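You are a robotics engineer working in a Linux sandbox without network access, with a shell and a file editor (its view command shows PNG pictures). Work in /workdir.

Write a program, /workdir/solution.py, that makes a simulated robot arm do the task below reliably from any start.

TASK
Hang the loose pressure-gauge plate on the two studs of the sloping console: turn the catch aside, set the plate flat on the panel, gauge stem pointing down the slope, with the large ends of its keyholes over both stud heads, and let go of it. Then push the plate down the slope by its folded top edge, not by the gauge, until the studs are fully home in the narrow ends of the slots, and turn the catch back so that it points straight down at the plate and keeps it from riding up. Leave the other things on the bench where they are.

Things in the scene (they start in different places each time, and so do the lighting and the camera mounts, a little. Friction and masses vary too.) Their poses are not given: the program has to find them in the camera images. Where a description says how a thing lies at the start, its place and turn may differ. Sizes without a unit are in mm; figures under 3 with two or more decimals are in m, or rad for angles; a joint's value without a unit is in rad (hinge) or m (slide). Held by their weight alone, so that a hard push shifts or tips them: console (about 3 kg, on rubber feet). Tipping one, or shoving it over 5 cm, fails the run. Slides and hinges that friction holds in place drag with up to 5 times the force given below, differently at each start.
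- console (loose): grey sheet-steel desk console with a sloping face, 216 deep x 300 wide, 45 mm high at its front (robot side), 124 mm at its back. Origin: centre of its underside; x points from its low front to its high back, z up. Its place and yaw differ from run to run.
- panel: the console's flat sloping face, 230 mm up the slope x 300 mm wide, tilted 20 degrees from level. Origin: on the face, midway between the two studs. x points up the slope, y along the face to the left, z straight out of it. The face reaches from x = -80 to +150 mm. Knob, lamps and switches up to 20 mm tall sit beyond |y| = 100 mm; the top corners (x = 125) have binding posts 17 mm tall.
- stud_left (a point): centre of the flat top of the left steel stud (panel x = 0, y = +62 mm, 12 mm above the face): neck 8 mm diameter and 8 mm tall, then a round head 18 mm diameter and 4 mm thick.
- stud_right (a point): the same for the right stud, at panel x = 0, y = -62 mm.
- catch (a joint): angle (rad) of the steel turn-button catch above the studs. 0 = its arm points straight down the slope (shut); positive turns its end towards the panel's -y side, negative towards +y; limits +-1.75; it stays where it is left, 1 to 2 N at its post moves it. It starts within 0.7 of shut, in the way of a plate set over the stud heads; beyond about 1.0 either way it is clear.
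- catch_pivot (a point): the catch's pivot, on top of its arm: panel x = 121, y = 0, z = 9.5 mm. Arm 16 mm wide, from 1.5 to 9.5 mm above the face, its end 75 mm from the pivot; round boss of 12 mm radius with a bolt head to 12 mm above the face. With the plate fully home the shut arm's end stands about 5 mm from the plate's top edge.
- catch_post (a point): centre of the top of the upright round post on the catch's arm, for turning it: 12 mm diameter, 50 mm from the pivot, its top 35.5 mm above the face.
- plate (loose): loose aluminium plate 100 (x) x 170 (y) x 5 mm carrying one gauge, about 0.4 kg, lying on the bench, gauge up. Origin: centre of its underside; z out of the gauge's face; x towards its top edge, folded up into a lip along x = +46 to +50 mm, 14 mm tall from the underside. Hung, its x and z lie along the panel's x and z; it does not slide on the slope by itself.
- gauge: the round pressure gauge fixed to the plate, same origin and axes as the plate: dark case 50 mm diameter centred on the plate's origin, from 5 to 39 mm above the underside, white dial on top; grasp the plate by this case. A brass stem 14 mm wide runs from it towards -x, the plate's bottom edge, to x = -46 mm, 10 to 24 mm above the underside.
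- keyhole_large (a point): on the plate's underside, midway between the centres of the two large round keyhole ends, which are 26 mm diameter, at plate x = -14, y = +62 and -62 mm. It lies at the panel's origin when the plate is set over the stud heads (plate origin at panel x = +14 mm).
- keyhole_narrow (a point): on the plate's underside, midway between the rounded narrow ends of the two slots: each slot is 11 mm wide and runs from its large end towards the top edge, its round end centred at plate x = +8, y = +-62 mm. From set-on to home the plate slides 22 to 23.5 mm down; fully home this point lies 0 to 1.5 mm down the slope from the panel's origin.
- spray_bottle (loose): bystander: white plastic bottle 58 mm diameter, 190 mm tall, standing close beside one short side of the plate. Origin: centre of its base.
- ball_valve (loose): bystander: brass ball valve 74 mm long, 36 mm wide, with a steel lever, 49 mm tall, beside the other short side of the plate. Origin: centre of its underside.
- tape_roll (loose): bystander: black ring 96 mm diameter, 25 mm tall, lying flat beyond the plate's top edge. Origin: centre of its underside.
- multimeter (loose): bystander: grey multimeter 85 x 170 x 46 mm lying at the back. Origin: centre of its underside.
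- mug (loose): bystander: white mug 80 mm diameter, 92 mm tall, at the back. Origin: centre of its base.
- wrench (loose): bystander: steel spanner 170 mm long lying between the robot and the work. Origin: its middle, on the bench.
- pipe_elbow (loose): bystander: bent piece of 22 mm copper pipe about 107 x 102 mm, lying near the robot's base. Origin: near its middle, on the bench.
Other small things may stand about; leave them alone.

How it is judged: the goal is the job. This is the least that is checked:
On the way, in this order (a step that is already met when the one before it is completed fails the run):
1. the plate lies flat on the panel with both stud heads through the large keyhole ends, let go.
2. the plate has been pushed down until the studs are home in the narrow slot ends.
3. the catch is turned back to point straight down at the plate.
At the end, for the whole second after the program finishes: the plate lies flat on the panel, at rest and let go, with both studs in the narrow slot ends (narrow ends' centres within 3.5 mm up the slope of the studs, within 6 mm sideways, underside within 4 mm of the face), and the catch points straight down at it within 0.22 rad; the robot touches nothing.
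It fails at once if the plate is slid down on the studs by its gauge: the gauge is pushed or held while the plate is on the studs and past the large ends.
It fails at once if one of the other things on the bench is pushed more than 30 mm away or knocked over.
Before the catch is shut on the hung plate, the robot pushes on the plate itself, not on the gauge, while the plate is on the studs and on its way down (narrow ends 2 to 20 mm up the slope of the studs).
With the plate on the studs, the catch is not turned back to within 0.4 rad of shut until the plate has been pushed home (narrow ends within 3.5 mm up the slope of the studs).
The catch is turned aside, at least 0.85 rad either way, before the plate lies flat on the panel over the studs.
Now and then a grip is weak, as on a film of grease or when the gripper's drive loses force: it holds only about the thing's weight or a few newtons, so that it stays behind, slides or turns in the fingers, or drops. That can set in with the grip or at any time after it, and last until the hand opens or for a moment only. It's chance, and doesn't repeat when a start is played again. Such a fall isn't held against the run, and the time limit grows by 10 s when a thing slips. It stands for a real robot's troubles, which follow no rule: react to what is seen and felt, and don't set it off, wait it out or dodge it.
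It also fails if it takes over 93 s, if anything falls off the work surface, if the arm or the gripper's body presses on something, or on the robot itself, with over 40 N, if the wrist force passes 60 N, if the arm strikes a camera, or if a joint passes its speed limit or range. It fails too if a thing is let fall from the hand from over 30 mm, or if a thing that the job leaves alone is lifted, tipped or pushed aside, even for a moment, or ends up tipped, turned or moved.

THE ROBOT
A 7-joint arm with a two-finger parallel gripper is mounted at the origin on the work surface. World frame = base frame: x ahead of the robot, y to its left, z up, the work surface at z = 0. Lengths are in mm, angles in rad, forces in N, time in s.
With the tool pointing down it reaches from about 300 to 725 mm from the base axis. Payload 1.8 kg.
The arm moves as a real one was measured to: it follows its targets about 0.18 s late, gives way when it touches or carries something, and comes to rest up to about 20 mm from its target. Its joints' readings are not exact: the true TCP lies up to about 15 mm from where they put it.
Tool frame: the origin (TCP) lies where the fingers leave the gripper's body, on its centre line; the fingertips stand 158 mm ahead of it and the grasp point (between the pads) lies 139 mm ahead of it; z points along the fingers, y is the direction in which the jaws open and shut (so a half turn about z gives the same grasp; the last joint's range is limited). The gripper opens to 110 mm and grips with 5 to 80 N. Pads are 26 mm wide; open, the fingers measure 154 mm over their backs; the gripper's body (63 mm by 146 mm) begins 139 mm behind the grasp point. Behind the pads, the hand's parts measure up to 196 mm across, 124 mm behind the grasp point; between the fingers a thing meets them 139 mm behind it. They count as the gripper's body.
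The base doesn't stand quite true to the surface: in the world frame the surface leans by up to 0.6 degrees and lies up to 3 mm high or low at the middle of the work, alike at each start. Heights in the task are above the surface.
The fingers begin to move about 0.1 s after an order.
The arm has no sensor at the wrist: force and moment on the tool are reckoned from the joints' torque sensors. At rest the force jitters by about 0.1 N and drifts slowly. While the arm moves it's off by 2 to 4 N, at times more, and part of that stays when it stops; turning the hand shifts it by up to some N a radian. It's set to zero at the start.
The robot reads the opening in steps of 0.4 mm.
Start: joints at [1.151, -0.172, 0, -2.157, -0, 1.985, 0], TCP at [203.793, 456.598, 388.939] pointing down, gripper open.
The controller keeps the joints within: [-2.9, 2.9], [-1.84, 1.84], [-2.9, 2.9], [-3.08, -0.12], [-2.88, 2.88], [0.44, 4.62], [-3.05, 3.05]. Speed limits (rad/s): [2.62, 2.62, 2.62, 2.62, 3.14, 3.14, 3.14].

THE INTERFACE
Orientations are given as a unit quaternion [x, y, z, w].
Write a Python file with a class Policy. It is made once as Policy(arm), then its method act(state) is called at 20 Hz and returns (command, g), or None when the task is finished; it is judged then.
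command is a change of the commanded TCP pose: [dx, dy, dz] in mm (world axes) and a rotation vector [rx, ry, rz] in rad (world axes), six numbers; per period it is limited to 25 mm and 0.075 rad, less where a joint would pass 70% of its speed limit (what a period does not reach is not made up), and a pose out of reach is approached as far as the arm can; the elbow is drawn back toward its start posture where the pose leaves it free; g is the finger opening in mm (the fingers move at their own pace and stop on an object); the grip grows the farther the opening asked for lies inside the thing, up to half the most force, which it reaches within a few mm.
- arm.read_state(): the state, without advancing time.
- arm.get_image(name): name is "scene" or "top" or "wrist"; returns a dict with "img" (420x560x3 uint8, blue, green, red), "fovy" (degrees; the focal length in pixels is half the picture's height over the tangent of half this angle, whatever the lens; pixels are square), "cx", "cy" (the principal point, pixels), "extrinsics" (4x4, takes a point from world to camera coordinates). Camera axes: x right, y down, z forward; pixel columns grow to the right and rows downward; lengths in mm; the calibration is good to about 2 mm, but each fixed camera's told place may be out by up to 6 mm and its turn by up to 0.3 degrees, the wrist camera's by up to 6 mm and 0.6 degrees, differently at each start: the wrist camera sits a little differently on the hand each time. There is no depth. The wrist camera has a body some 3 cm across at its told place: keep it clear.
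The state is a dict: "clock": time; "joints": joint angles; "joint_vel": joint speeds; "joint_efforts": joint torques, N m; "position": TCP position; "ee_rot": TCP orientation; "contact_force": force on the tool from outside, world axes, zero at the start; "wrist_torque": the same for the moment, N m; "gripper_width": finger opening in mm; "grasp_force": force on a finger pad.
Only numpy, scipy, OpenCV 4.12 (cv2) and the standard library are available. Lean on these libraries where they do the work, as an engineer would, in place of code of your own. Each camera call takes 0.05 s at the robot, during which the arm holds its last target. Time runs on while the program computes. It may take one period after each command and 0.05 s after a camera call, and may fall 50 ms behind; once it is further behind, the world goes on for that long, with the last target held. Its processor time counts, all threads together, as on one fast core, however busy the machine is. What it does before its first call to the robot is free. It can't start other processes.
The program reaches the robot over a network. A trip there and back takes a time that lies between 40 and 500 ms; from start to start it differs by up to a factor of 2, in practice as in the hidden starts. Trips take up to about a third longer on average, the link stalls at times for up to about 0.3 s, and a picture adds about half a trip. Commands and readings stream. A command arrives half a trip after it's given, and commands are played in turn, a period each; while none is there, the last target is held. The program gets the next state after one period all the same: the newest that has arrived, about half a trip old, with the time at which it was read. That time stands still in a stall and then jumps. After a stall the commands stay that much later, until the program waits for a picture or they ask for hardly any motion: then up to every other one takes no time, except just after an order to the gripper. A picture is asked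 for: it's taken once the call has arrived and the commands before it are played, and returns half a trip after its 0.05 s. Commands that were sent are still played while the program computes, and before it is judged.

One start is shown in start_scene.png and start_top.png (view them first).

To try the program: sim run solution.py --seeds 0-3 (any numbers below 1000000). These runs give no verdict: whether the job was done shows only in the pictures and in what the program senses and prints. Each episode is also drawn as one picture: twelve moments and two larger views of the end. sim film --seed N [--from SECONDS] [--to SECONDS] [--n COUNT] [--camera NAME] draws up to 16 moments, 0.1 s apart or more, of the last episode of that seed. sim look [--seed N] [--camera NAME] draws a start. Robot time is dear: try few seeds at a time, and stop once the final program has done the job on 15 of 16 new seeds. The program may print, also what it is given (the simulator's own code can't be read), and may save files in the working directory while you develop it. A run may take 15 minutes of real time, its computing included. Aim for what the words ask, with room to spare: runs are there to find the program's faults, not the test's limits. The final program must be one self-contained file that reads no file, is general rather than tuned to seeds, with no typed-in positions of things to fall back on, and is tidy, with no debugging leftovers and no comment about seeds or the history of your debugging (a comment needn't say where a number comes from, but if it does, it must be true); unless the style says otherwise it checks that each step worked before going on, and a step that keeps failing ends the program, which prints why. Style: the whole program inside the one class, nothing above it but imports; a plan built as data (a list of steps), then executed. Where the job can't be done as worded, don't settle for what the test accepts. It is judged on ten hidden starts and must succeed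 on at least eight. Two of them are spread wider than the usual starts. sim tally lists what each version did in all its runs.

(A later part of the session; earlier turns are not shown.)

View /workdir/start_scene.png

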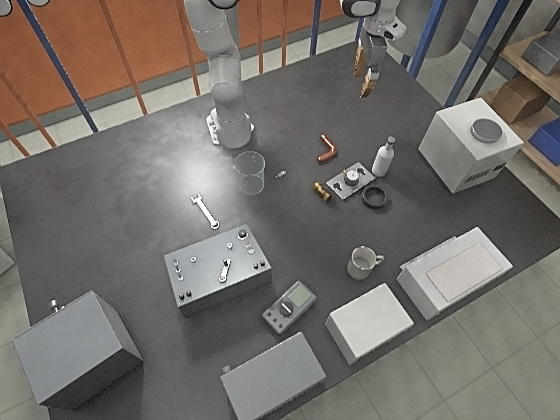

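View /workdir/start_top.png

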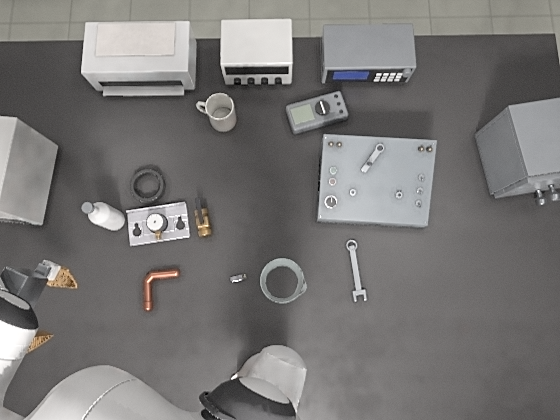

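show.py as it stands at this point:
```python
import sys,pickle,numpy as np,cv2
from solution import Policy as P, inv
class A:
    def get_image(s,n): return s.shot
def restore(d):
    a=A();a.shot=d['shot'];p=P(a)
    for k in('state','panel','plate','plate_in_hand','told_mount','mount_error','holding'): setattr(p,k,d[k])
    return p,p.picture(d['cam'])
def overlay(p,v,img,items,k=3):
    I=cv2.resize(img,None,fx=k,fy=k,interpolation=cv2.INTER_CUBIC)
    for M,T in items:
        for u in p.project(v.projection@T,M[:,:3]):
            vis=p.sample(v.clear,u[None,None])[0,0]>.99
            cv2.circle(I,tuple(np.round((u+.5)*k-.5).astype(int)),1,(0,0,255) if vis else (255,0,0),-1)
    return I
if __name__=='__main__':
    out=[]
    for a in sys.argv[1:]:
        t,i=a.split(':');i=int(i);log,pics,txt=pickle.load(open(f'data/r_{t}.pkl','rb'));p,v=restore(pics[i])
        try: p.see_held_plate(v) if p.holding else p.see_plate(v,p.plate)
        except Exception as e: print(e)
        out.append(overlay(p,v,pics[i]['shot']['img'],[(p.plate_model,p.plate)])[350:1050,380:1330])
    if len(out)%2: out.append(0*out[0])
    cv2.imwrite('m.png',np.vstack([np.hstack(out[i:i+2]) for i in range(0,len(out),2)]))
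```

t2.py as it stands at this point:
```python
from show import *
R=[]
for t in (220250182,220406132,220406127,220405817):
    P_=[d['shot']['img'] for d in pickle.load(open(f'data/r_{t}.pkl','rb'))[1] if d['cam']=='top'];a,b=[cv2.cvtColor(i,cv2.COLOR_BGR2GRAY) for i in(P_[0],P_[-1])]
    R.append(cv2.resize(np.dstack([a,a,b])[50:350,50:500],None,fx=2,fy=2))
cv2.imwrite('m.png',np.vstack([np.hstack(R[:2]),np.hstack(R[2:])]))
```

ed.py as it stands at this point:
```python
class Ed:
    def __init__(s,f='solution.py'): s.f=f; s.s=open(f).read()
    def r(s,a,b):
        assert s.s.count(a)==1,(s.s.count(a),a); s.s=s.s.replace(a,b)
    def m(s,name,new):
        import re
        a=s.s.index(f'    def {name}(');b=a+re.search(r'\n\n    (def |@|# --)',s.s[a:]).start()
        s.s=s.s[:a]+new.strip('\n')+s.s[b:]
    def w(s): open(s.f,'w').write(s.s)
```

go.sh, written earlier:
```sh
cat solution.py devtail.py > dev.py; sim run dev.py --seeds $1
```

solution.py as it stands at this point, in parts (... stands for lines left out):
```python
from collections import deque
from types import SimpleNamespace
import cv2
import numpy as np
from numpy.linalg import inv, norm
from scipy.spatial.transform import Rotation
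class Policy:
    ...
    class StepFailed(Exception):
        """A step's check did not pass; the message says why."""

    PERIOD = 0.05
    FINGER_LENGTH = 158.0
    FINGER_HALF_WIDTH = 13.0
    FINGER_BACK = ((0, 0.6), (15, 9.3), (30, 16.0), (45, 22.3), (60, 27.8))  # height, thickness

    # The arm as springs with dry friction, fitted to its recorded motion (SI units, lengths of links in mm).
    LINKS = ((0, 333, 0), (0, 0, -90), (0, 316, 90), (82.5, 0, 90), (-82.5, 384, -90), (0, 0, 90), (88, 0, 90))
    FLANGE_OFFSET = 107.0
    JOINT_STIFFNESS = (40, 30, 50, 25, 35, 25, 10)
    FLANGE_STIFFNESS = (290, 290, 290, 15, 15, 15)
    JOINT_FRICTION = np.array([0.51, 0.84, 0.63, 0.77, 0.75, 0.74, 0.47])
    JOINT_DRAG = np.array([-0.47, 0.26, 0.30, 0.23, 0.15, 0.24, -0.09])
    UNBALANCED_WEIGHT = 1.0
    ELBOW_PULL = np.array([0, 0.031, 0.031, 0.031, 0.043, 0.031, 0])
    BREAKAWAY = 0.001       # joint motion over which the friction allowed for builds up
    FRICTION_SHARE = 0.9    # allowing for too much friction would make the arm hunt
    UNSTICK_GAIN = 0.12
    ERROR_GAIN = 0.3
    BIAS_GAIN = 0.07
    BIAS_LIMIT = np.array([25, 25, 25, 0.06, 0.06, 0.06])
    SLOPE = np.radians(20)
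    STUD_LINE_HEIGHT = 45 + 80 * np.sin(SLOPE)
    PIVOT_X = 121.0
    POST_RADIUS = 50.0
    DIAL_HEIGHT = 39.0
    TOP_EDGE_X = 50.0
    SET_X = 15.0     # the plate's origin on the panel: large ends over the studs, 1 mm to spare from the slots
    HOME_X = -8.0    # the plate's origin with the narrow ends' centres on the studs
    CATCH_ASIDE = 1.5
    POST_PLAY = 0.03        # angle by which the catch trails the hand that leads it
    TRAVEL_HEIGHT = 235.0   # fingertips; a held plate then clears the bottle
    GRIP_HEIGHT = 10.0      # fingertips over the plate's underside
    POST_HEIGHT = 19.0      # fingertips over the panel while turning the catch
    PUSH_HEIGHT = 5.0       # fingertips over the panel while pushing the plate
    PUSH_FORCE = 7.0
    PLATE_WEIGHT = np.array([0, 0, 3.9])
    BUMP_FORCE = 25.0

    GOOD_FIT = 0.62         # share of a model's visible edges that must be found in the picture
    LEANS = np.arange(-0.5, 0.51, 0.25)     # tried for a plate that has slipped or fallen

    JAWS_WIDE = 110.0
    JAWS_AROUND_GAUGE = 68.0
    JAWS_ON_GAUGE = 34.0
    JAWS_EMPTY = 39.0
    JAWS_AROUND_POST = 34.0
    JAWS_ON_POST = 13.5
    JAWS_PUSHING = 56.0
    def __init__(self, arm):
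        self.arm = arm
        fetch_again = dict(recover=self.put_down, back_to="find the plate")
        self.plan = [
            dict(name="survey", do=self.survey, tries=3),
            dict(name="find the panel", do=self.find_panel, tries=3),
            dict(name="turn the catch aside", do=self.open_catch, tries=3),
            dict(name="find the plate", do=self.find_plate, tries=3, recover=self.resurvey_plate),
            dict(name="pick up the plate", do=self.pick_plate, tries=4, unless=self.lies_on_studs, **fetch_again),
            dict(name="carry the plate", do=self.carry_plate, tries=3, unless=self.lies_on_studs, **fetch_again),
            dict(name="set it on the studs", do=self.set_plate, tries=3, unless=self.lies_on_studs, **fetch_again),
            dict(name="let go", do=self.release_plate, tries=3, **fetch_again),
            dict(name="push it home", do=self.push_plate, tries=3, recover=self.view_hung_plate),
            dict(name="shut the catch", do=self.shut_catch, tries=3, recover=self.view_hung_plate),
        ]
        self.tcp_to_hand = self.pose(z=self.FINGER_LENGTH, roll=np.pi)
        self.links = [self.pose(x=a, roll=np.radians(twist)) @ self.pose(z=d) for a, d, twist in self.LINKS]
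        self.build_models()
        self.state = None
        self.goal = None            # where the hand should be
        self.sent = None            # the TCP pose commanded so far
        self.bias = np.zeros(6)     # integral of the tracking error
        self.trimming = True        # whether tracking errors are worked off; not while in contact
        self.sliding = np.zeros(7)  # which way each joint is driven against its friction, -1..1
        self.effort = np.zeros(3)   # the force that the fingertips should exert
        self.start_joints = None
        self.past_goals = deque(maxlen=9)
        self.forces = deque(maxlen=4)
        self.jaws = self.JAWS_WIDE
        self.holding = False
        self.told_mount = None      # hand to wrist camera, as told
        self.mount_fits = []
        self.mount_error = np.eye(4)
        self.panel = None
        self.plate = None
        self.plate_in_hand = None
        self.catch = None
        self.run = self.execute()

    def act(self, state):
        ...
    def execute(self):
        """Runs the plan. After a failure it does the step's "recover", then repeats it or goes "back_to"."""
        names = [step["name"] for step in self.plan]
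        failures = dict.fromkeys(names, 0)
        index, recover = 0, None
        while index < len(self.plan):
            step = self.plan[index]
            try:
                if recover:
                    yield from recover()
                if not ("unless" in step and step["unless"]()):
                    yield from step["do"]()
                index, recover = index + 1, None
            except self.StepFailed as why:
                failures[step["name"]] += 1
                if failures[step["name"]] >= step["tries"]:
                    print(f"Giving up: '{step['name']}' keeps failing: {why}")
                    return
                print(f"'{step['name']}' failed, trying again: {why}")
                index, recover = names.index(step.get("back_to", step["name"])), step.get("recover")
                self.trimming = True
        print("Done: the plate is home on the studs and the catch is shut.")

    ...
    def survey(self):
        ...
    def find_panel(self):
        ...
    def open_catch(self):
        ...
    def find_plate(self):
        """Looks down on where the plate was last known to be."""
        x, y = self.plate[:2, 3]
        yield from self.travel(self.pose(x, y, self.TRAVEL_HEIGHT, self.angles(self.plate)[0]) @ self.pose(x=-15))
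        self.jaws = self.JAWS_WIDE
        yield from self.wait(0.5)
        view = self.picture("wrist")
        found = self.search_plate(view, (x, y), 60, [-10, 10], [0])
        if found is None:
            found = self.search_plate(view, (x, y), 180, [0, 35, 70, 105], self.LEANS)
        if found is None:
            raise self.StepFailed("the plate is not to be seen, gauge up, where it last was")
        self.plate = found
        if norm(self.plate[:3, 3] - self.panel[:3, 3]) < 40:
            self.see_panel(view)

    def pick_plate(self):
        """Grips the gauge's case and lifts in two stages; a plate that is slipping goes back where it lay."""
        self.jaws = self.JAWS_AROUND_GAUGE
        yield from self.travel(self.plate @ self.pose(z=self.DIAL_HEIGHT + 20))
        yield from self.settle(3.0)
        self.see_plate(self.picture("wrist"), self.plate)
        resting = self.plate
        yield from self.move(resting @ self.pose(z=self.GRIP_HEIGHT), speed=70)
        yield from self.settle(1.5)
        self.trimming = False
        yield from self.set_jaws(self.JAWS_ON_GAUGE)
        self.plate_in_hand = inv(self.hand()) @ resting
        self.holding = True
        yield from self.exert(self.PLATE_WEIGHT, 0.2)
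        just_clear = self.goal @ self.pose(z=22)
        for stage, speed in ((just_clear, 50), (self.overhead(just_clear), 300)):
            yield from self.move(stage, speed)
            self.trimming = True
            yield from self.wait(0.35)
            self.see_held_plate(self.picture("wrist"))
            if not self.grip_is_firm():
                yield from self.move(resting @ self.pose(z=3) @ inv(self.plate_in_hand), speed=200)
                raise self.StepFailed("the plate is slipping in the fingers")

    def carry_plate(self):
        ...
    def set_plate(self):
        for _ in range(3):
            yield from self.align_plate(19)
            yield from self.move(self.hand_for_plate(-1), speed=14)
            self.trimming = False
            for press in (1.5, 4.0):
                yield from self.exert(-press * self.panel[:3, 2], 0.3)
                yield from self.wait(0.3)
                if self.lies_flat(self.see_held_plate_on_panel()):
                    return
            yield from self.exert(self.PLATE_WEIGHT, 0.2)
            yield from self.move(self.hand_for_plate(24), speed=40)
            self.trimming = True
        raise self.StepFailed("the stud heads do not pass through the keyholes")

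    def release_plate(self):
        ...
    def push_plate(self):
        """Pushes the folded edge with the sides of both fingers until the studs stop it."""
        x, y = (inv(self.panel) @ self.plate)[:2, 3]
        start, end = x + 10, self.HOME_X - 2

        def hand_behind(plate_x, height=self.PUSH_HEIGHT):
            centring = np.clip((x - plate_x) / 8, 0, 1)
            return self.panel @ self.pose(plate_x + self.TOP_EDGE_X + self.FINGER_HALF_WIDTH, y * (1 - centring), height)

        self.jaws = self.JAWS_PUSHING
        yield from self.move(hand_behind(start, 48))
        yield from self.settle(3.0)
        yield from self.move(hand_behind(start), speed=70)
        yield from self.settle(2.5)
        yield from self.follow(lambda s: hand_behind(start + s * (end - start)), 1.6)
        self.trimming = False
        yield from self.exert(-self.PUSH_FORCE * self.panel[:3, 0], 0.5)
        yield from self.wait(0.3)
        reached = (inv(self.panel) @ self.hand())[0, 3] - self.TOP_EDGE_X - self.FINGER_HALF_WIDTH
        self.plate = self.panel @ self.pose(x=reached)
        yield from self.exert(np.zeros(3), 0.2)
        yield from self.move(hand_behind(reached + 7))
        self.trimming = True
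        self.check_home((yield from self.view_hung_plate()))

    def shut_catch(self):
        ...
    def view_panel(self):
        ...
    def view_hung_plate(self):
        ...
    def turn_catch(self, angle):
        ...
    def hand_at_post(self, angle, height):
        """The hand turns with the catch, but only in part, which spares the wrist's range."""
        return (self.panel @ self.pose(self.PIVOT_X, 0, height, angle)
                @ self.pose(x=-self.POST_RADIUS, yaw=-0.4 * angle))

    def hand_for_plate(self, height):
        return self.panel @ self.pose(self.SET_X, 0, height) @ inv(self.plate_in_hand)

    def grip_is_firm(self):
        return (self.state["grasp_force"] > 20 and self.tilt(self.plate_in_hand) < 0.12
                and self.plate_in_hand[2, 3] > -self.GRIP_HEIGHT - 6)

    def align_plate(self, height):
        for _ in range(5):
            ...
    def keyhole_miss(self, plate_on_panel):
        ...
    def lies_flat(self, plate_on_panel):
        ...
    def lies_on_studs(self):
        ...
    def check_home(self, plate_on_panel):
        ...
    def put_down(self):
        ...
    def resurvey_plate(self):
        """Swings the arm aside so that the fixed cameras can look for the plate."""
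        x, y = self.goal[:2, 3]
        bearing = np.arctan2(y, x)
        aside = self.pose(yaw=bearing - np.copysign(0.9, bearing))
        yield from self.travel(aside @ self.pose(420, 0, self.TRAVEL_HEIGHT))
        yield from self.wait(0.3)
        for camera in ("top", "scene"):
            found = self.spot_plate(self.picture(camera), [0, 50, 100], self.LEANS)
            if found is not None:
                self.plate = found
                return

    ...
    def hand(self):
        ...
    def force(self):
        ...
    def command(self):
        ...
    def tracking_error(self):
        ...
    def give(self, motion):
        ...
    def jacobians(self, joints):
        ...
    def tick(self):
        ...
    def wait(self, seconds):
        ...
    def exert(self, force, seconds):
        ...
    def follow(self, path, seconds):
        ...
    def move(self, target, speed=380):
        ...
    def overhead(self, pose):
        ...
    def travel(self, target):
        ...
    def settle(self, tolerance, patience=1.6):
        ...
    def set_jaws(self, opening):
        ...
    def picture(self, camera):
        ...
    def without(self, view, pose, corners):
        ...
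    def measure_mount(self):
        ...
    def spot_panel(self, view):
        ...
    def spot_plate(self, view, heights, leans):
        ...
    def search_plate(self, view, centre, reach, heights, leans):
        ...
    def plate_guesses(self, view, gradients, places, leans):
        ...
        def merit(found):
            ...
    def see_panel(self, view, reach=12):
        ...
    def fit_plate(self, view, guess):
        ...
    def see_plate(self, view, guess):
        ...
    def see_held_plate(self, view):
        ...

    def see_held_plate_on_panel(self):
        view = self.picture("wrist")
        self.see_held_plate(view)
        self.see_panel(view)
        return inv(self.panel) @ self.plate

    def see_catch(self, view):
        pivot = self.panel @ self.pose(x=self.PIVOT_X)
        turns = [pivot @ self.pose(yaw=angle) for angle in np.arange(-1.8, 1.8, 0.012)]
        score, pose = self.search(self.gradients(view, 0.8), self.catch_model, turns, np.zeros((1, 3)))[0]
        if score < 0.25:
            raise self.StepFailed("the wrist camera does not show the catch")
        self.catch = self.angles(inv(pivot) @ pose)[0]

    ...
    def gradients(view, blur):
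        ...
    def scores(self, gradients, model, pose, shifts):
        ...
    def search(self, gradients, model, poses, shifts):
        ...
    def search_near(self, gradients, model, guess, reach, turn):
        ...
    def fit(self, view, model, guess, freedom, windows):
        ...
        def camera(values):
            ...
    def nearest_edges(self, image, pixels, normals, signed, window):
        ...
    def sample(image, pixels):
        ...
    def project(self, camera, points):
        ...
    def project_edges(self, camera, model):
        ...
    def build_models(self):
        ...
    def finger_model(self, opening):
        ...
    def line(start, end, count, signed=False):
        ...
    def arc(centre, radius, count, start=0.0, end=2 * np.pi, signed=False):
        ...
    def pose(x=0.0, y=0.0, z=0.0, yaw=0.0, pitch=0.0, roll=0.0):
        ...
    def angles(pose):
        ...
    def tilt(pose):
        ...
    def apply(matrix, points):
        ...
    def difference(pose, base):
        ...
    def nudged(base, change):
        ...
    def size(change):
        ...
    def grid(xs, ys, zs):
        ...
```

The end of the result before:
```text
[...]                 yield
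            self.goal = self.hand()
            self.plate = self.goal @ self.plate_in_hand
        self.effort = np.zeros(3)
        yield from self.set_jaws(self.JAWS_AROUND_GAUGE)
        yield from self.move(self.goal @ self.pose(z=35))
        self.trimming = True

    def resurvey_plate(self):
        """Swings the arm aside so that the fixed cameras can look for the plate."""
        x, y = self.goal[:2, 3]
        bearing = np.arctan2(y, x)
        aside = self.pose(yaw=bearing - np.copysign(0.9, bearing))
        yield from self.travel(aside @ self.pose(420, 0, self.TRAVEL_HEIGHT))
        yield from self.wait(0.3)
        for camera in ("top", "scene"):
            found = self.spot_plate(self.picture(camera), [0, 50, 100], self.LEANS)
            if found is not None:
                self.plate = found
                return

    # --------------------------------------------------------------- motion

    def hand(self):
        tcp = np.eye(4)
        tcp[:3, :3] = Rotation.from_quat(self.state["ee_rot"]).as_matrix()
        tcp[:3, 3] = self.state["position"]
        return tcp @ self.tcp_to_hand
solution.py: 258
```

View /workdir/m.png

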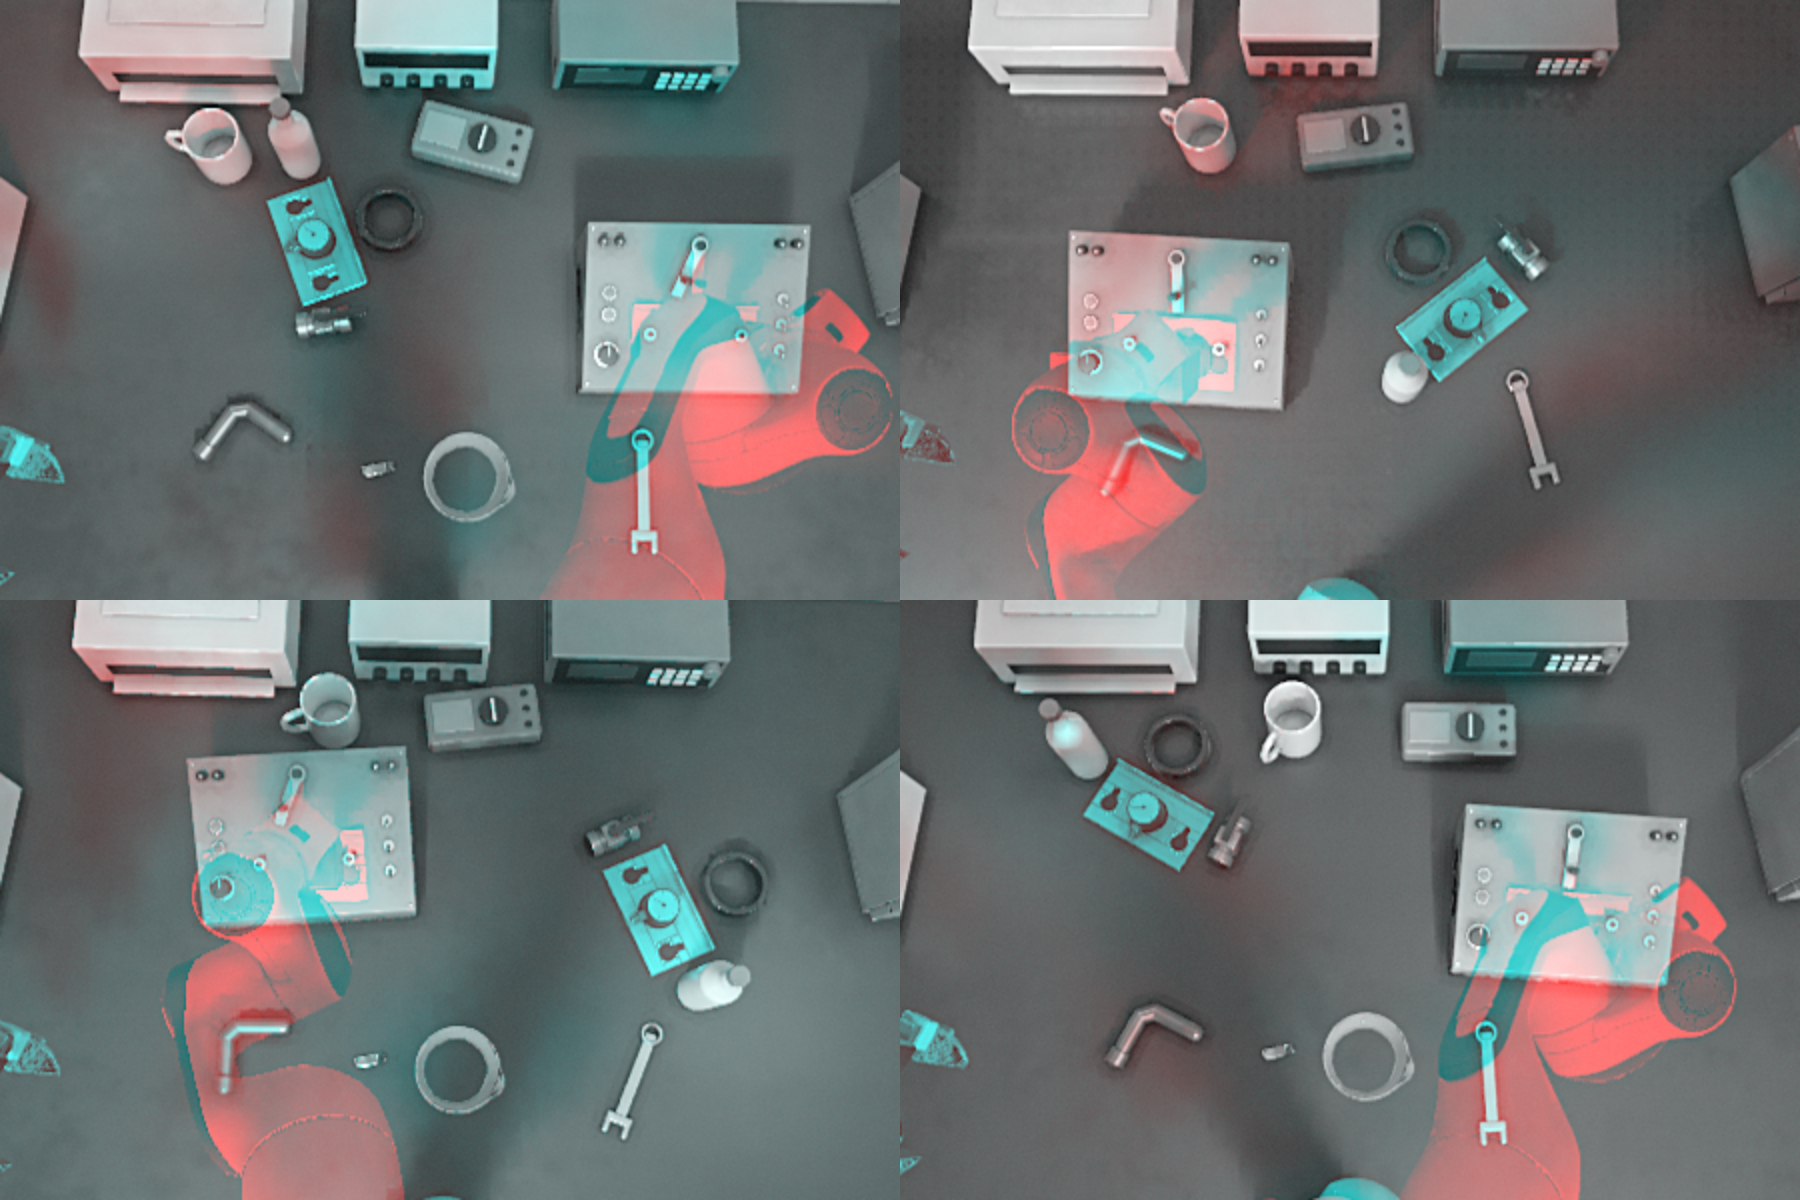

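```bash
cd /workdir; cat > t2.py <<'E'
from show import *
import glob
np.set_printoptions(precision=1,suppress=True,linewidth=200)
out=[]
for f in sorted(glob.glob('data/r_*.pkl'))[1:]:
    log,pics,txt=pickle.load(open(f,'rb'));d=[d for d in pics if d['step']=='pick up the plate'][0];p,v=restore(d);p.see_plate(v,p.plate);T=p.plate
    A=np.array([[0,-.5,45],[-.5,0,150],[0,0,3],[0,0,1.]]);I=cv2.warpPerspective(d['shot']['img'],v.projection@T@A,(600,180),flags=cv2.WARP_INVERSE_MAP|cv2.INTER_CUBIC)
    for y in(95,105,-95,-105): I[::4,int(300-2*y)]=(0,0,255)
    out.append(I);H=[]
    for e in log:
        p.state=e[0]
        if e[3]<40 and e[4] in('pick up the plate','carry the plate'):
            h=(inv(T)@p.hand())[:3,3]
            if h[2]>200:break
            H.append(h)
    H=np.array(H);print(f[7:-4],[(H[m,1].min().round(1).item(),H[m,1].max().round(1).item()) for m in(H[:,2]<55,H[:,2]<150,H[:,2]<200)],H[H[:,2]<40,0].max().round(1))
cv2.imwrite('m.png',np.vstack([np.hstack(out[i:i+3]) for i in range(0,21,3)]))
E
python3 t2.py
```

View /workdir/m.png

```text
218495643 [(-0.5, 1.7), (-0.5, 1.7), (-0.5, 1.7)] 5.6
218495658 [(-0.7, 3.5), (-0.7, 3.5), (-0.7, 3.5)] 4.2
218495766 [(-0.3, 3.3), (-0.3, 3.3), (-0.7, 3.3)] 3.5
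218495871 [(-0.4, 3.1), (-0.4, 3.1), (-0.4, 3.1)] 4.1
219161397 [(-0.7, 5.3), (-0.7, 5.3), (-0.7, 5.3)] 2.6
219161644 [(-0.7, 4.5), (-0.7, 4.5), (-0.7, 4.5)] 3.1
219161678 [(-0.7, 4.6), (-0.7, 4.6), (-0.7, 4.6)] 2.7
219161780 [(-4.5, 1.2), (-4.5, 1.2), (-4.5, 1.2)] 2.2
219233692 [(-1.5, 0.3), (-3.0, 0.3), (-3.8, 0.3)] 4.6
219238137 [(0.1, 1.4), (0.1, 1.4), (-0.3, 1.4)] 5.3
219239803 [(-2.4, 0.8), (-3.9, 0.8), (-4.3, 0.8)] 3.8
219241961 [(-1.2, 0.6), (-2.6, 0.6), (-3.0, 0.6)] 4.8
219493259 [(-0.6, 3.9), (-0.6, 3.9), (-0.6, 3.9)] 2.7
219493345 [(-8.7, 0.2), (-9.6, 0.2), (-9.9, 0.2)] 3.5
219493973 [(-0.7, 0.2), (-1.6, 0.2), (-2.0, 0.2)] 4.8
219494330 [(-1.1, 0.6), (-2.6, 0.6), (-3.1, 0.6)] 5.4
219551108 [(-5.1, 0.5), (-6.1, 0.5), (-6.1, 0.5)] 3.8
219594128 [(-0.8, 3.1), (-0.8, 3.1), (-0.8, 3.1)] 3.9
220250182 [(-1.1, 5.2), (-1.1, 5.2), (-1.1, 5.2)] 1.5
220405817 [(-0.6, 3.6), (-0.6, 3.6), (-0.6, 3.6)] 3.8
220406127 [(-1.5, 3.6), (-1.5, 3.6), (-1.5, 3.6)] 3.4
220406132 [(-4.2, 1.1), (-4.2, 1.1), (-4.2, 1.1)] 3.8
```

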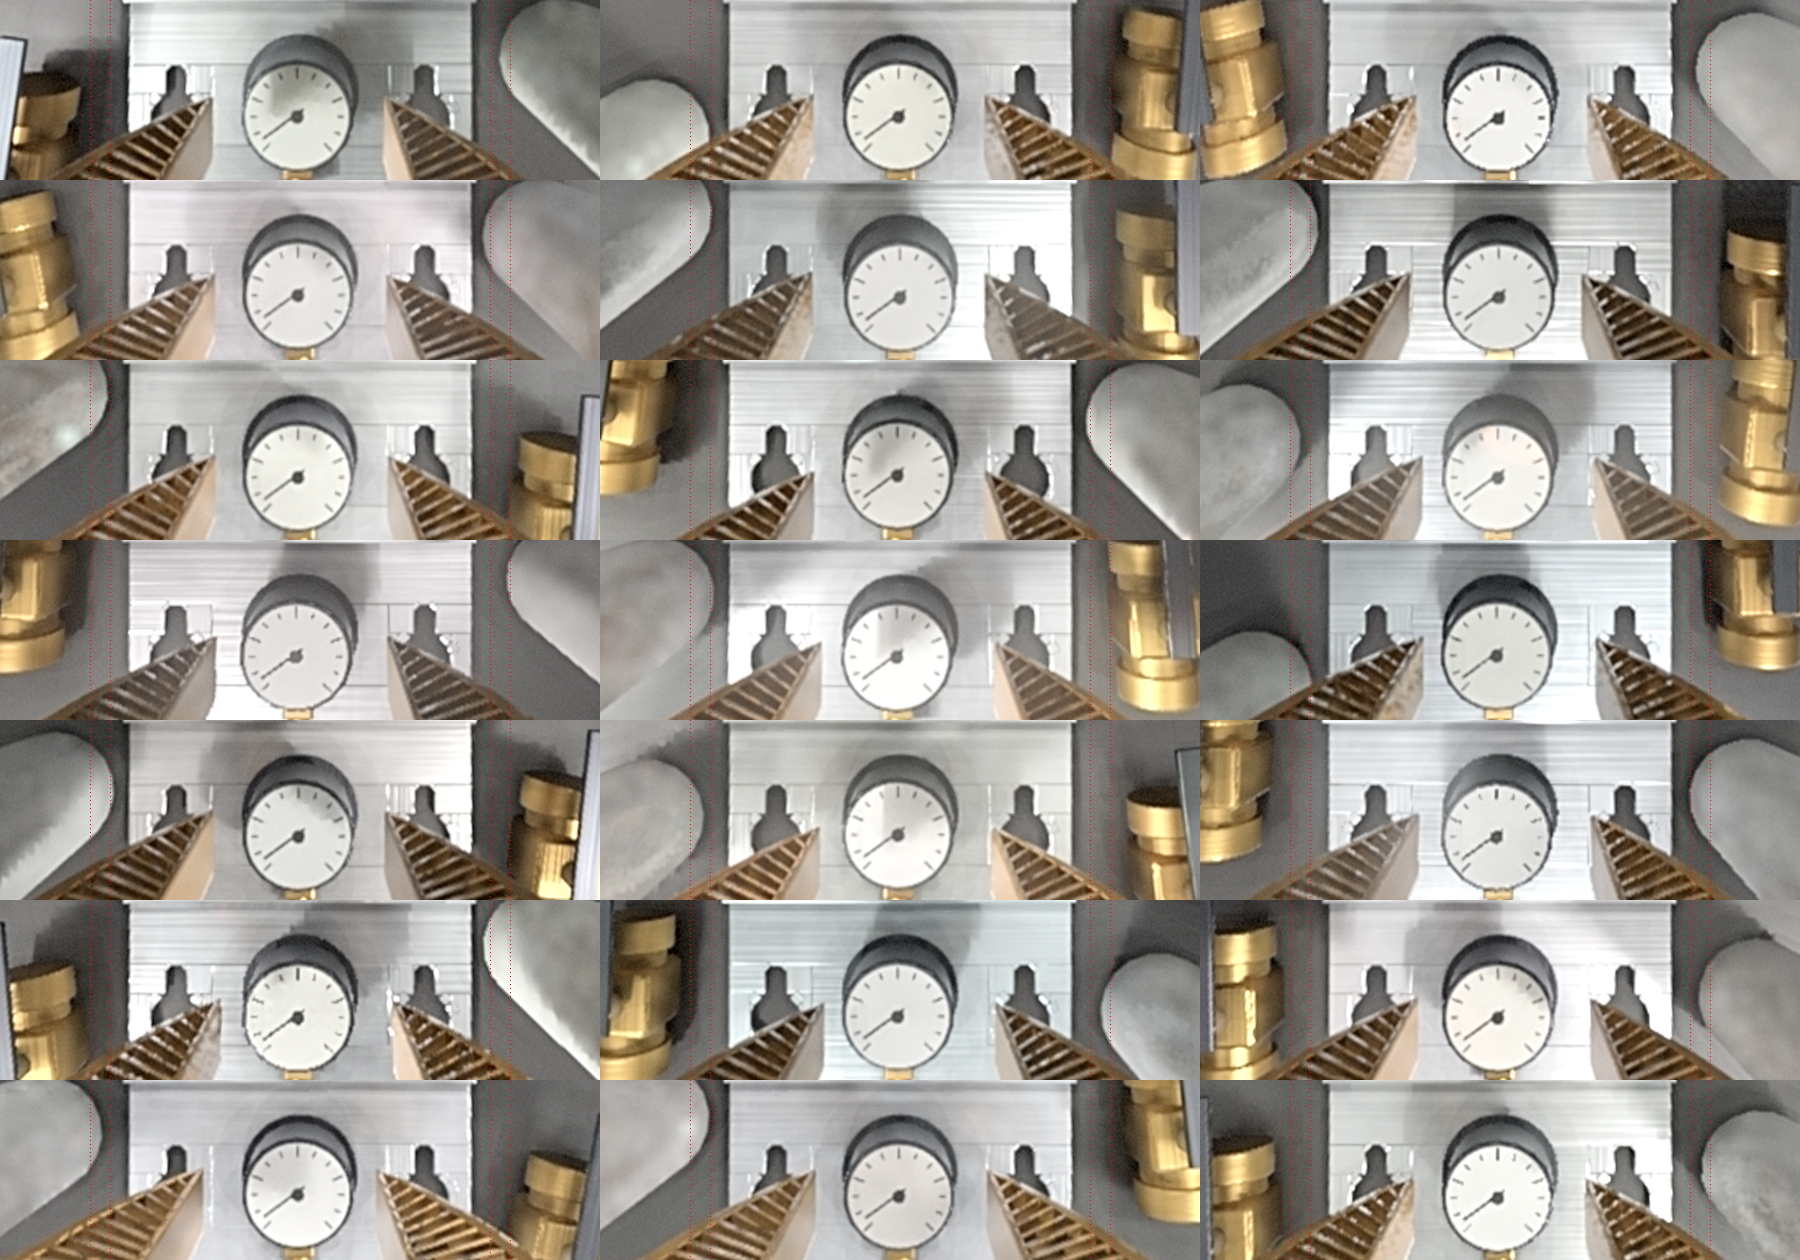

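```bash
cd /workdir; cat > t3.py <<'E'
from show import *
np.set_printoptions(precision=1,suppress=True,linewidth=250,formatter={'float':lambda x:'%5.1f'%x})
p=P(None)
for t in sys.argv[1:]:
    log=pickle.load(open(f'data/r_{t}.pkl','rb'))[0];i0=[i for i,e in enumerate(log) if e[3]<40 and 'pick' in e[4]][0];R=[]
    for e in log[i0:i0+66:3]:
        p.state=e[0];h=p.hand();r=h[:3,3]*[1,1,0];r/=np.linalg.norm(r);tt=np.array([-r[1],r[0],0]);d=h[:3,3]-e[1][:3,3];R.append([h[2,3]-log[i0][1][2,3],d@r,e[2][:3]@r,d@tt])
    print(t,h[:2,3]);print(np.array(R).T)
E
python3 t3.py 220250182 220405817 220406132 219161644 219493345; grep inhand data/r_219493345.txt | head -4
```

```text
220250182 [607.1 169.5]
[[ -0.4  -0.3  -0.4  -0.4  -0.3  -0.2   1.2   6.0  13.5  21.0  25.8  26.8  23.7  24.2  31.3  49.2  76.5 108.5 141.0 171.0 196.5 215.1]
 [ -0.7  -0.2  -0.1  -0.1  -0.1   0.1   0.9   2.8   4.6   5.3   5.0   3.1  -0.9  -0.7   1.2   2.6   3.5   3.3   2.4   1.3   0.5   0.3]
 [ -3.1  -3.1  -3.1  -3.1  -3.1  -3.1  -3.1  -3.1  -3.1  -3.8  -4.8  -5.6  -5.5  -5.4  -5.4  -5.5  -5.6  -5.7  -5.8  -5.9  -5.9  -5.9]
 [ -0.1  -0.1  -0.1  -0.1  -0.1  -0.2  -0.7  -1.0  -1.2  -1.1  -0.8  -0.3  -0.2  -0.3  -0.6  -0.9  -1.1  -1.1  -1.1  -1.0  -0.9  -0.8]]
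220405817 [628.7 266.9]
[[ -0.5  -0.5  -0.5  -0.5  -0.4  -0.2   1.0   5.3  12.7  19.8  25.4  26.5  23.4  23.9  30.9  49.6  78.1 111.3 144.8 175.2 200.1 216.5]
 [ -0.7  -0.1   0.3   0.3   0.3   0.5   1.6   3.5   4.8   5.1   4.8   3.2  -0.4  -0.2   1.2   2.2   2.9   2.5   1.5   0.3  -0.5  -0.4]
 [ -4.1  -4.1  -4.1  -4.1  -4.1  -4.1  -4.1  -4.1  -4.1  -4.8  -5.8  -6.6  -6.6  -6.5  -6.6  -6.7  -6.7  -6.8  -6.8  -6.9  -6.9  -6.8]
 [ -0.2  -0.2   0.0   0.0  -0.0  -0.1  -0.7  -1.1  -1.1  -1.0  -0.7  -0.3  -0.1  -0.3  -0.6  -0.9  -1.0  -1.0  -1.0  -0.9  -0.9  -0.7]]
220406132 [466.2 -214.9]
[[ -0.9  -0.9  -1.0  -1.0  -0.9  -0.8   1.2   5.6  13.0  20.3  25.0  26.2  23.6  24.5  32.5  49.8  77.9 109.7 142.6 173.2 199.2 217.8]
 [ -0.5  -0.2  -0.3  -0.3  -0.2  -0.0   1.3   2.9   4.7   5.4   5.2   3.1  -1.0  -0.6   1.1   2.8   3.8   3.8   3.2   2.2   1.5   1.2]
 [ -3.4  -3.4  -3.4  -3.4  -3.4  -3.4  -3.4  -3.4  -3.4  -4.0  -5.1  -5.9  -5.8  -5.7  -5.7  -5.8  -5.9  -6.0  -6.1  -6.2  -6.3  -6.4]
 [ -0.0   0.3   0.3   0.3   0.3   0.4   0.9   1.3   1.5   1.5   1.4   0.7   0.1   0.3   0.8   1.1   1.2   1.3   1.2   1.0   0.8   0.6]]
219161644 [584.6 307.7]
[[  0.2   0.2   0.2   0.2   0.3   0.6   2.5   7.3  14.1  21.1  26.2  27.3  25.1  24.8  28.5  42.3  66.9  99.9 132.9 162.5 191.3 212.0]
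 [ -0.7  -0.2   0.1   0.1   0.2   0.6   2.6   4.5   5.1   5.3   5.1   4.3   1.6   1.2   1.1   1.5   2.5   2.7   1.9   0.8  -0.1  -0.0]
 [ -3.5  -3.5  -3.5  -3.5  -3.5  -3.5  -3.5  -3.5  -3.5  -4.1  -5.0  -5.8  -6.3  -6.5  -6.5  -6.6  -6.6  -6.7  -6.8  -6.8  -6.8  -6.8]
 [ -0.2  -0.3  -0.3  -0.3  -0.3  -0.4  -0.8  -1.0  -1.1  -1.1  -1.0  -0.7  -0.3  -0.4  -0.5  -0.9  -1.1  -1.1  -1.1  -1.0  -1.0  -0.3]]
219493345 [431.1 161.5]
[[ -0.0   0.3   0.3   0.3   0.3   0.4   1.6   5.4  11.9  19.2  24.1  24.1  23.9  24.0  28.6  43.3  70.8 106.2 139.0 172.1 185.3 184.0]
 [ -0.2   0.5   0.4   0.4   0.5   0.7   2.4   3.4   4.0   4.4   4.5   4.5   1.0   0.7   0.0   0.8   5.0   7.5   6.8   5.1   1.8  -0.7]
 [ -2.8  -2.8  -2.8  -2.8  -2.8  -2.8  -2.8  -2.8  -2.8  -3.3  -4.1  -4.9  -5.3  -5.4  -5.4  -5.5  -5.5  -5.7  -5.9  -6.2  -6.5  -6.5]
 [  0.1   0.0   0.1   0.0   0.0  -0.0  -0.5  -1.2  -1.5  -1.4  -1.2  -1.2  -0.7  -0.6  -0.6  -0.9  -1.2  -1.3  -1.1  -0.8  -0.5  -0.1]]
 20.32   plate [432.28 161.51   4.    73.6    0.37  -1.15] 0.86 inhand [  1.93   4.18 -62.53   0.34   0.03   0.13]
 23.58   plate [433.64 162.28  27.34  73.8    0.27  -1.35] 0.85 inhand [  0.75   0.24 -10.93   0.22  -0.16  -0.01]
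 29.22   plate [437.18 161.21   3.96  75.06   0.35  -1.12] 0.87 inhand [  2.17   4.33 -61.78   0.37  -0.     0.12]
 32.78   plate [439.52 163.35  28.05  75.15   0.2   -1.38] 0.87 inhand [  0.88   0.21 -10.24   0.09  -0.07  -0.03]
```

```bash
cd /workdir; python3 - <<'E'
from ed import Ed
e=Ed()
e.r("    PLATE_WEIGHT = np.array([0, 0, 3.9])\n","    LIFT_EFFORT = np.array([0, 0, 3.0])     # what the arm model must allow for the plate's weight\n    LIFT_DRIFT = 2.7        # how far the hand strays away from the base as it lifts the plate\n")
e.s=e.s.replace("self.PLATE_WEIGHT","self.LIFT_EFFORT")
e.r("        self.plate_in_hand = None\n","        self.plate_in_hand = None\n        self.room = 0.0             # gap from the lying plate to the valve, signed along the plate's y\n")
e.r('''        self.plate = found
        if norm(''','''        self.plate = found
        self.see_room(view)
        if norm(''')
e.m('pick_plate','''
    def pick_plate(self):
        self.jaws = self.JAWS_AROUND_GAUGE
        yield from self.travel(self.plate @ self.pose(z=self.DIAL_HEIGHT + 20))
        yield from self.settle(3.0)
        self.see_plate(self.picture("wrist"), self.plate)
        yield from self.move(self.plate @ self.pose(z=self.GRIP_HEIGHT), speed=70)
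        yield from self.settle(1.5)
        self.trimming = False
        yield from self.set_jaws(self.JAWS_ON_GAUGE)
        self.plate_in_hand = inv(self.hand()) @ self.plate
        self.holding = True
        yield from self.lift_plate()
''')
e.r('''    def grip_is_firm(''','''    def lift_plate(self):
        """Lifts in two stages, edging away from the bottle; a plate that is slipping is taken back down."""
        side = np.sign(self.room)
        sidestep = self.pose(y=side * np.clip(abs(self.room) - 9, 0, 4))
        resting = self.plate @ sidestep
        just_clear = self.goal @ sidestep @ self.pose(z=22)
        high = self.overhead(just_clear @ self.pose(y=15 * side))
        self.bias[:2] -= self.LIFT_DRIFT * self.goal[:2, 3] / norm(self.goal[:2, 3])
        yield from self.exert(self.LIFT_EFFORT, 0.2)
        self.trimming = True
        for stage, speed in ((just_clear, 40), (high, 300)):
            yield from self.move(stage, speed)
            yield from self.wait(0.35)
            self.see_held_plate(self.picture("wrist"))
            if not self.grip_is_firm():
                yield from self.move(just_clear, speed=200)
                yield from self.move(resting @ self.pose(z=3) @ inv(self.plate_in_hand), speed=40)
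                raise self.StepFailed("the plate is slipping in the fingers")

    def grip_is_firm(''')
e.r('''    def see_catch(''','''    def see_room(self, view):
        """Looks for the brass valve beside the plate's short sides; the tall bottle stands opposite it."""
        gaps = np.arange(0.0, 60.0)
        brass = {}
        for side in (1, -1):
            points = self.grid(np.arange(-60, 61, 3), side * (85 + gaps), [18])
            pixels = self.project(view.projection @ self.plate, points).reshape(len(gaps), -1, 2)
            brass[side] = (self.sample(view.warmth * view.clear, pixels) > 40).sum(axis=1)
        side = max(brass, key=lambda key: brass[key].sum())
        taken = gaps[brass[side] >= 4]
        self.room = side * taken[0] if len(taken) > 8 else 0.0

    def see_catch(''')
e.r('''        start, end = x + 10, self.HOME_X - 2
''','''        start, end = x + 10, self.HOME_X - 2
        touching = self.TOP_EDGE_X + self.FINGER_HALF_WIDTH
''')
e.r("plate_x + self.TOP_EDGE_X + self.FINGER_HALF_WIDTH,","plate_x + touching,")
e.r("[0, 3] - self.TOP_EDGE_X - self.FINGER_HALF_WIDTH","[0, 3] - touching")
e.r('''        print("Done: the plate is home on the studs and the catch is shut.")''','''        x, y = (inv(self.panel) @ self.plate)[:2, 3]
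        print(f"Done: narrow ends {self.HOME_X - x:.1f} mm down the slope of the studs and {abs(y):.1f} mm sideways, "
              f"catch at {self.catch:.2f} rad.")''')
e.r("# whether tracking errors are worked off; not while in contact","# whether tracking errors are worked off; not while held up by a contact")
e.r("    # The arm as springs with dry friction, fitted to its recorded motion (SI units, lengths of links in mm).\n","    # The arm as springs with dry friction, in SI units. A link is (offset, length, twist) in mm and degrees.\n")
e.w()
E
cat > t4.py <<'E'
from show import *
import glob
o=[]
for f in sorted(glob.glob('data/r_*.pkl'))[1:]:
    d=[d for d in pickle.load(open(f,'rb'))[1] if d['step']=='find the plate'][0];p,v=restore(d);p.plate=p.search_plate(v,p.plate[:2,3],60,[-10,10],[0]);p.see_room(v);o.append(p.room)
print(np.array(o[:21]).reshape(-1,3))
E
python3 t4.py; sh go.sh 28-31 | tee out.txt | grep -v drawn; python3 t3.py $(grep tag out.txt | awk '{print $2}'); python3 t2.py | tail -4
```

```text
[[ 23. -19.  19.]
 [ 22. -19.  25.]
 [-19.  23. -22.]
 [ 28. -15. -21.]
 [-16. -25.  29.]
 [ 18.  24.  21.]
 [-15. -23.  23.]]
seed 28: ran (54.98 s, 0.12 s of it while the program computed)
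  peaks (forces smoothed over 0.04 s; joint_speed as a share of its limit): {'wrist_N': 8.19, 'joint_speed': 0.56}
  printed:
    tag 221145169
    let go [15.85 -0.22  0.24  0.19  0.21 -0.2 ] catch 1.464
    push it home [-8.9  -0.98  0.15 -0.07  0.28 -0.19] catch 1.464
    shut the catch [-9.1  -1.28 -0.06  0.11  0.13 -0.25] catch 0.024
    Done: narrow ends 1.1 mm down the slope of the studs and 1.3 mm sideways, catch at 0.02 rad.
seed 29: ran (53.9 s, 0.07 s of it while the program computed)
  peaks (forces smoothed over 0.04 s; joint_speed as a share of its limit): {'wrist_N': 8.14, 'joint_speed': 0.35}
  printed:
    tag 221145637
    let go [15.59 -0.23 -0.26 -0.05  0.09 -0.07] catch -1.500
    push it home [-9.4  -0.92 -0.6   0.12  0.06 -0.15] catch -1.500
    shut the catch [-9.39 -0.76 -0.64 -0.03  0.1   0.08] catch -0.036
    Done: narrow ends 1.4 mm down the slope of the studs and 0.8 mm sideways, catch at -0.04 rad.
seed 30: ran (54.14 s, 0.08 s of it while the program computed)
  peaks (forces smoothed over 0.04 s; joint_speed as a share of its limit): {'wrist_N': 10.92, 'joint_speed': 0.33}
  printed:
    tag 221145636
    let go [15.54  0.29 -0.16 -0.1   0.02  0.66] catch -1.476
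    push it home [-9.    1.1   0.39 -0.31  0.13  0.33] catch -1.476
    shut the catch [-8.92  0.8  -0.2  -0.37 -0.4   0.73] catch -0.012
    Done: narrow ends 0.9 mm down the slope of the studs and 0.8 mm sideways, catch at -0.01 rad.
seed 31: ran (56.83 s, 0.12 s of it while the program computed)
  peaks (forces smoothed over 0.04 s; joint_speed as a share of its limit): {'wrist_N': 9.13, 'joint_speed': 0.53}
  printed:
    tag 221145256
    let go [14.76 -0.18 -0.96 -0.06  0.56  0.08] catch 1.560
    push it home [-9.7   0.45 -0.76 -0.1   0.82  0.06] catch 1.560
    shut the catch [-9.77  0.27 -0.95 -0.05  0.83  0.14] catch 0.036
    Done: narrow ends 1.8 mm down the slope of the studs and 0.3 mm sideways, catch at 0.04 rad.
4 run
221145169 [544.6 -285.9]
[[ -0.3  -0.4  -0.5  -0.5  -0.5  -0.4  -0.1   1.6   6.1  12.9  18.8  21.8  22.2  22.0  23.1  31.1  48.6  77.8 108.3 142.5 170.7 197.1]
 [ -0.8  -0.2  -0.3  -0.3  -0.3  -0.7  -1.4  -1.7  -2.0  -1.5  -0.4   0.0  -0.3  -1.5  -2.9  -3.8  -3.7  -3.1  -3.2  -3.5  -3.7  -2.9]
 [ -3.1  -3.1  -3.1  -5.8  -5.8  -5.8  -5.7  -5.8  -5.8  -5.8  -5.8  -5.8  -5.8  -5.7  -5.6  -5.5  -5.5  -5.6  -5.6  -5.6  -5.6  -5.5]
 [  0.2   0.8   0.7   0.7   0.7   0.7   0.7   0.8   0.9   0.9   0.7   0.5   0.3   0.3   0.3   0.5   0.8   1.0   1.1   1.0   0.8   0.6]]
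221145637 [588.7 -297.5]
[[ -0.7  -0.1   0.3   0.2   0.2   0.3   0.5   2.2   6.8  12.4  17.0  21.3  23.2  23.3  23.6  29.9  47.9  73.8 107.9 140.6 170.7 196.1]
 [ -1.2  -0.2   0.2   0.2   0.2   0.5   1.0   1.9   1.9   1.7   1.2   0.7   0.5   0.4   0.6   0.4   1.4   2.4   2.2   1.2  -0.1  -1.2]
 [ -5.4  -5.4  -5.4  -8.1  -8.1  -8.2  -8.3  -8.4  -8.6  -8.8  -9.0  -9.1  -9.3  -9.3  -9.3  -9.2  -9.2  -9.3  -9.3  -9.3  -9.3  -9.2]
 [  0.2   0.3   0.5   0.5   0.4  -0.1  -1.0  -1.6  -1.5  -1.0  -0.4   0.2   0.3  -0.7  -2.0  -3.0  -3.5  -3.4  -2.6  -2.2  -2.0  -1.3]]
221145636 [480.8 -335.1]
[[  0.1  -0.1  -0.2  -0.2  -0.2  -0.1   0.1   1.3   5.1  11.6  17.6  21.2  21.4  21.3  22.3  30.4  49.5  77.6 108.4 140.7 171.8 197.1]
 [  1.0   0.8   0.7   0.7   0.7   0.6  -0.0  -0.7  -0.8  -0.4  -0.2  -0.2  -0.4  -0.7  -0.5   0.1   1.5   2.7   2.7   2.0   0.6  -0.2]
 [ -6.6  -6.6  -6.6  -9.3  -9.3  -9.5  -9.4  -9.2  -8.9  -8.7  -8.6  -8.5  -8.5  -8.3  -8.2  -8.1  -8.1  -8.1  -8.2  -8.2  -8.2  -8.2]
 [  0.2   0.2   0.4   0.4   0.4   0.9   1.6   2.1   2.1   1.7   1.0   0.5   0.3   1.0   2.3   3.5   4.3   4.5   4.2   3.4   2.5   1.4]]
221145256 [675.4 141.6]
[[ -0.4   0.1   0.3   0.3   0.3   0.4   0.6   1.9   6.2  12.8  18.9  22.1  22.2  22.1  22.5  27.9  44.0  69.9 101.5 132.2 164.7 191.1]
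 [ -1.0  -0.3   0.4   0.3   0.3  -0.1  -0.8  -1.5  -2.1  -1.6  -0.5  -0.0  -0.3  -1.4  -2.7  -3.8  -3.9  -3.7  -3.9  -4.5  -4.8  -4.3]
 [ -4.6  -4.6  -4.6  -7.3  -7.3  -7.4  -7.4  -7.5  -7.5  -7.4  -7.4  -7.4  -7.4  -7.3  -7.2  -7.1  -7.1  -7.1  -7.1  -7.1  -7.0  -6.9]
 [ -0.1  -0.2  -0.1  -0.1  -0.1  -0.4  -1.0  -1.5  -1.6  -1.3  -0.7  -0.3  -0.2  -0.7  -1.3  -2.1  -2.7  -3.0  -3.0  -2.8  -2.3  -1.6]]
221145169 [(-6.0, 0.8), (-14.7, 0.8), (-18.6, 0.8)] 0.9
221145256 [(-0.9, 5.7), (-0.9, 11.7), (-0.9, 14.2)] 0.4
221145636 [(-5.4, 0.5), (-12.8, 0.5), (-17.8, 0.5)] 0.9
221145637 [(0.3, 5.7), (0.3, 11.5), (0.3, 14.4)] 1.4
```

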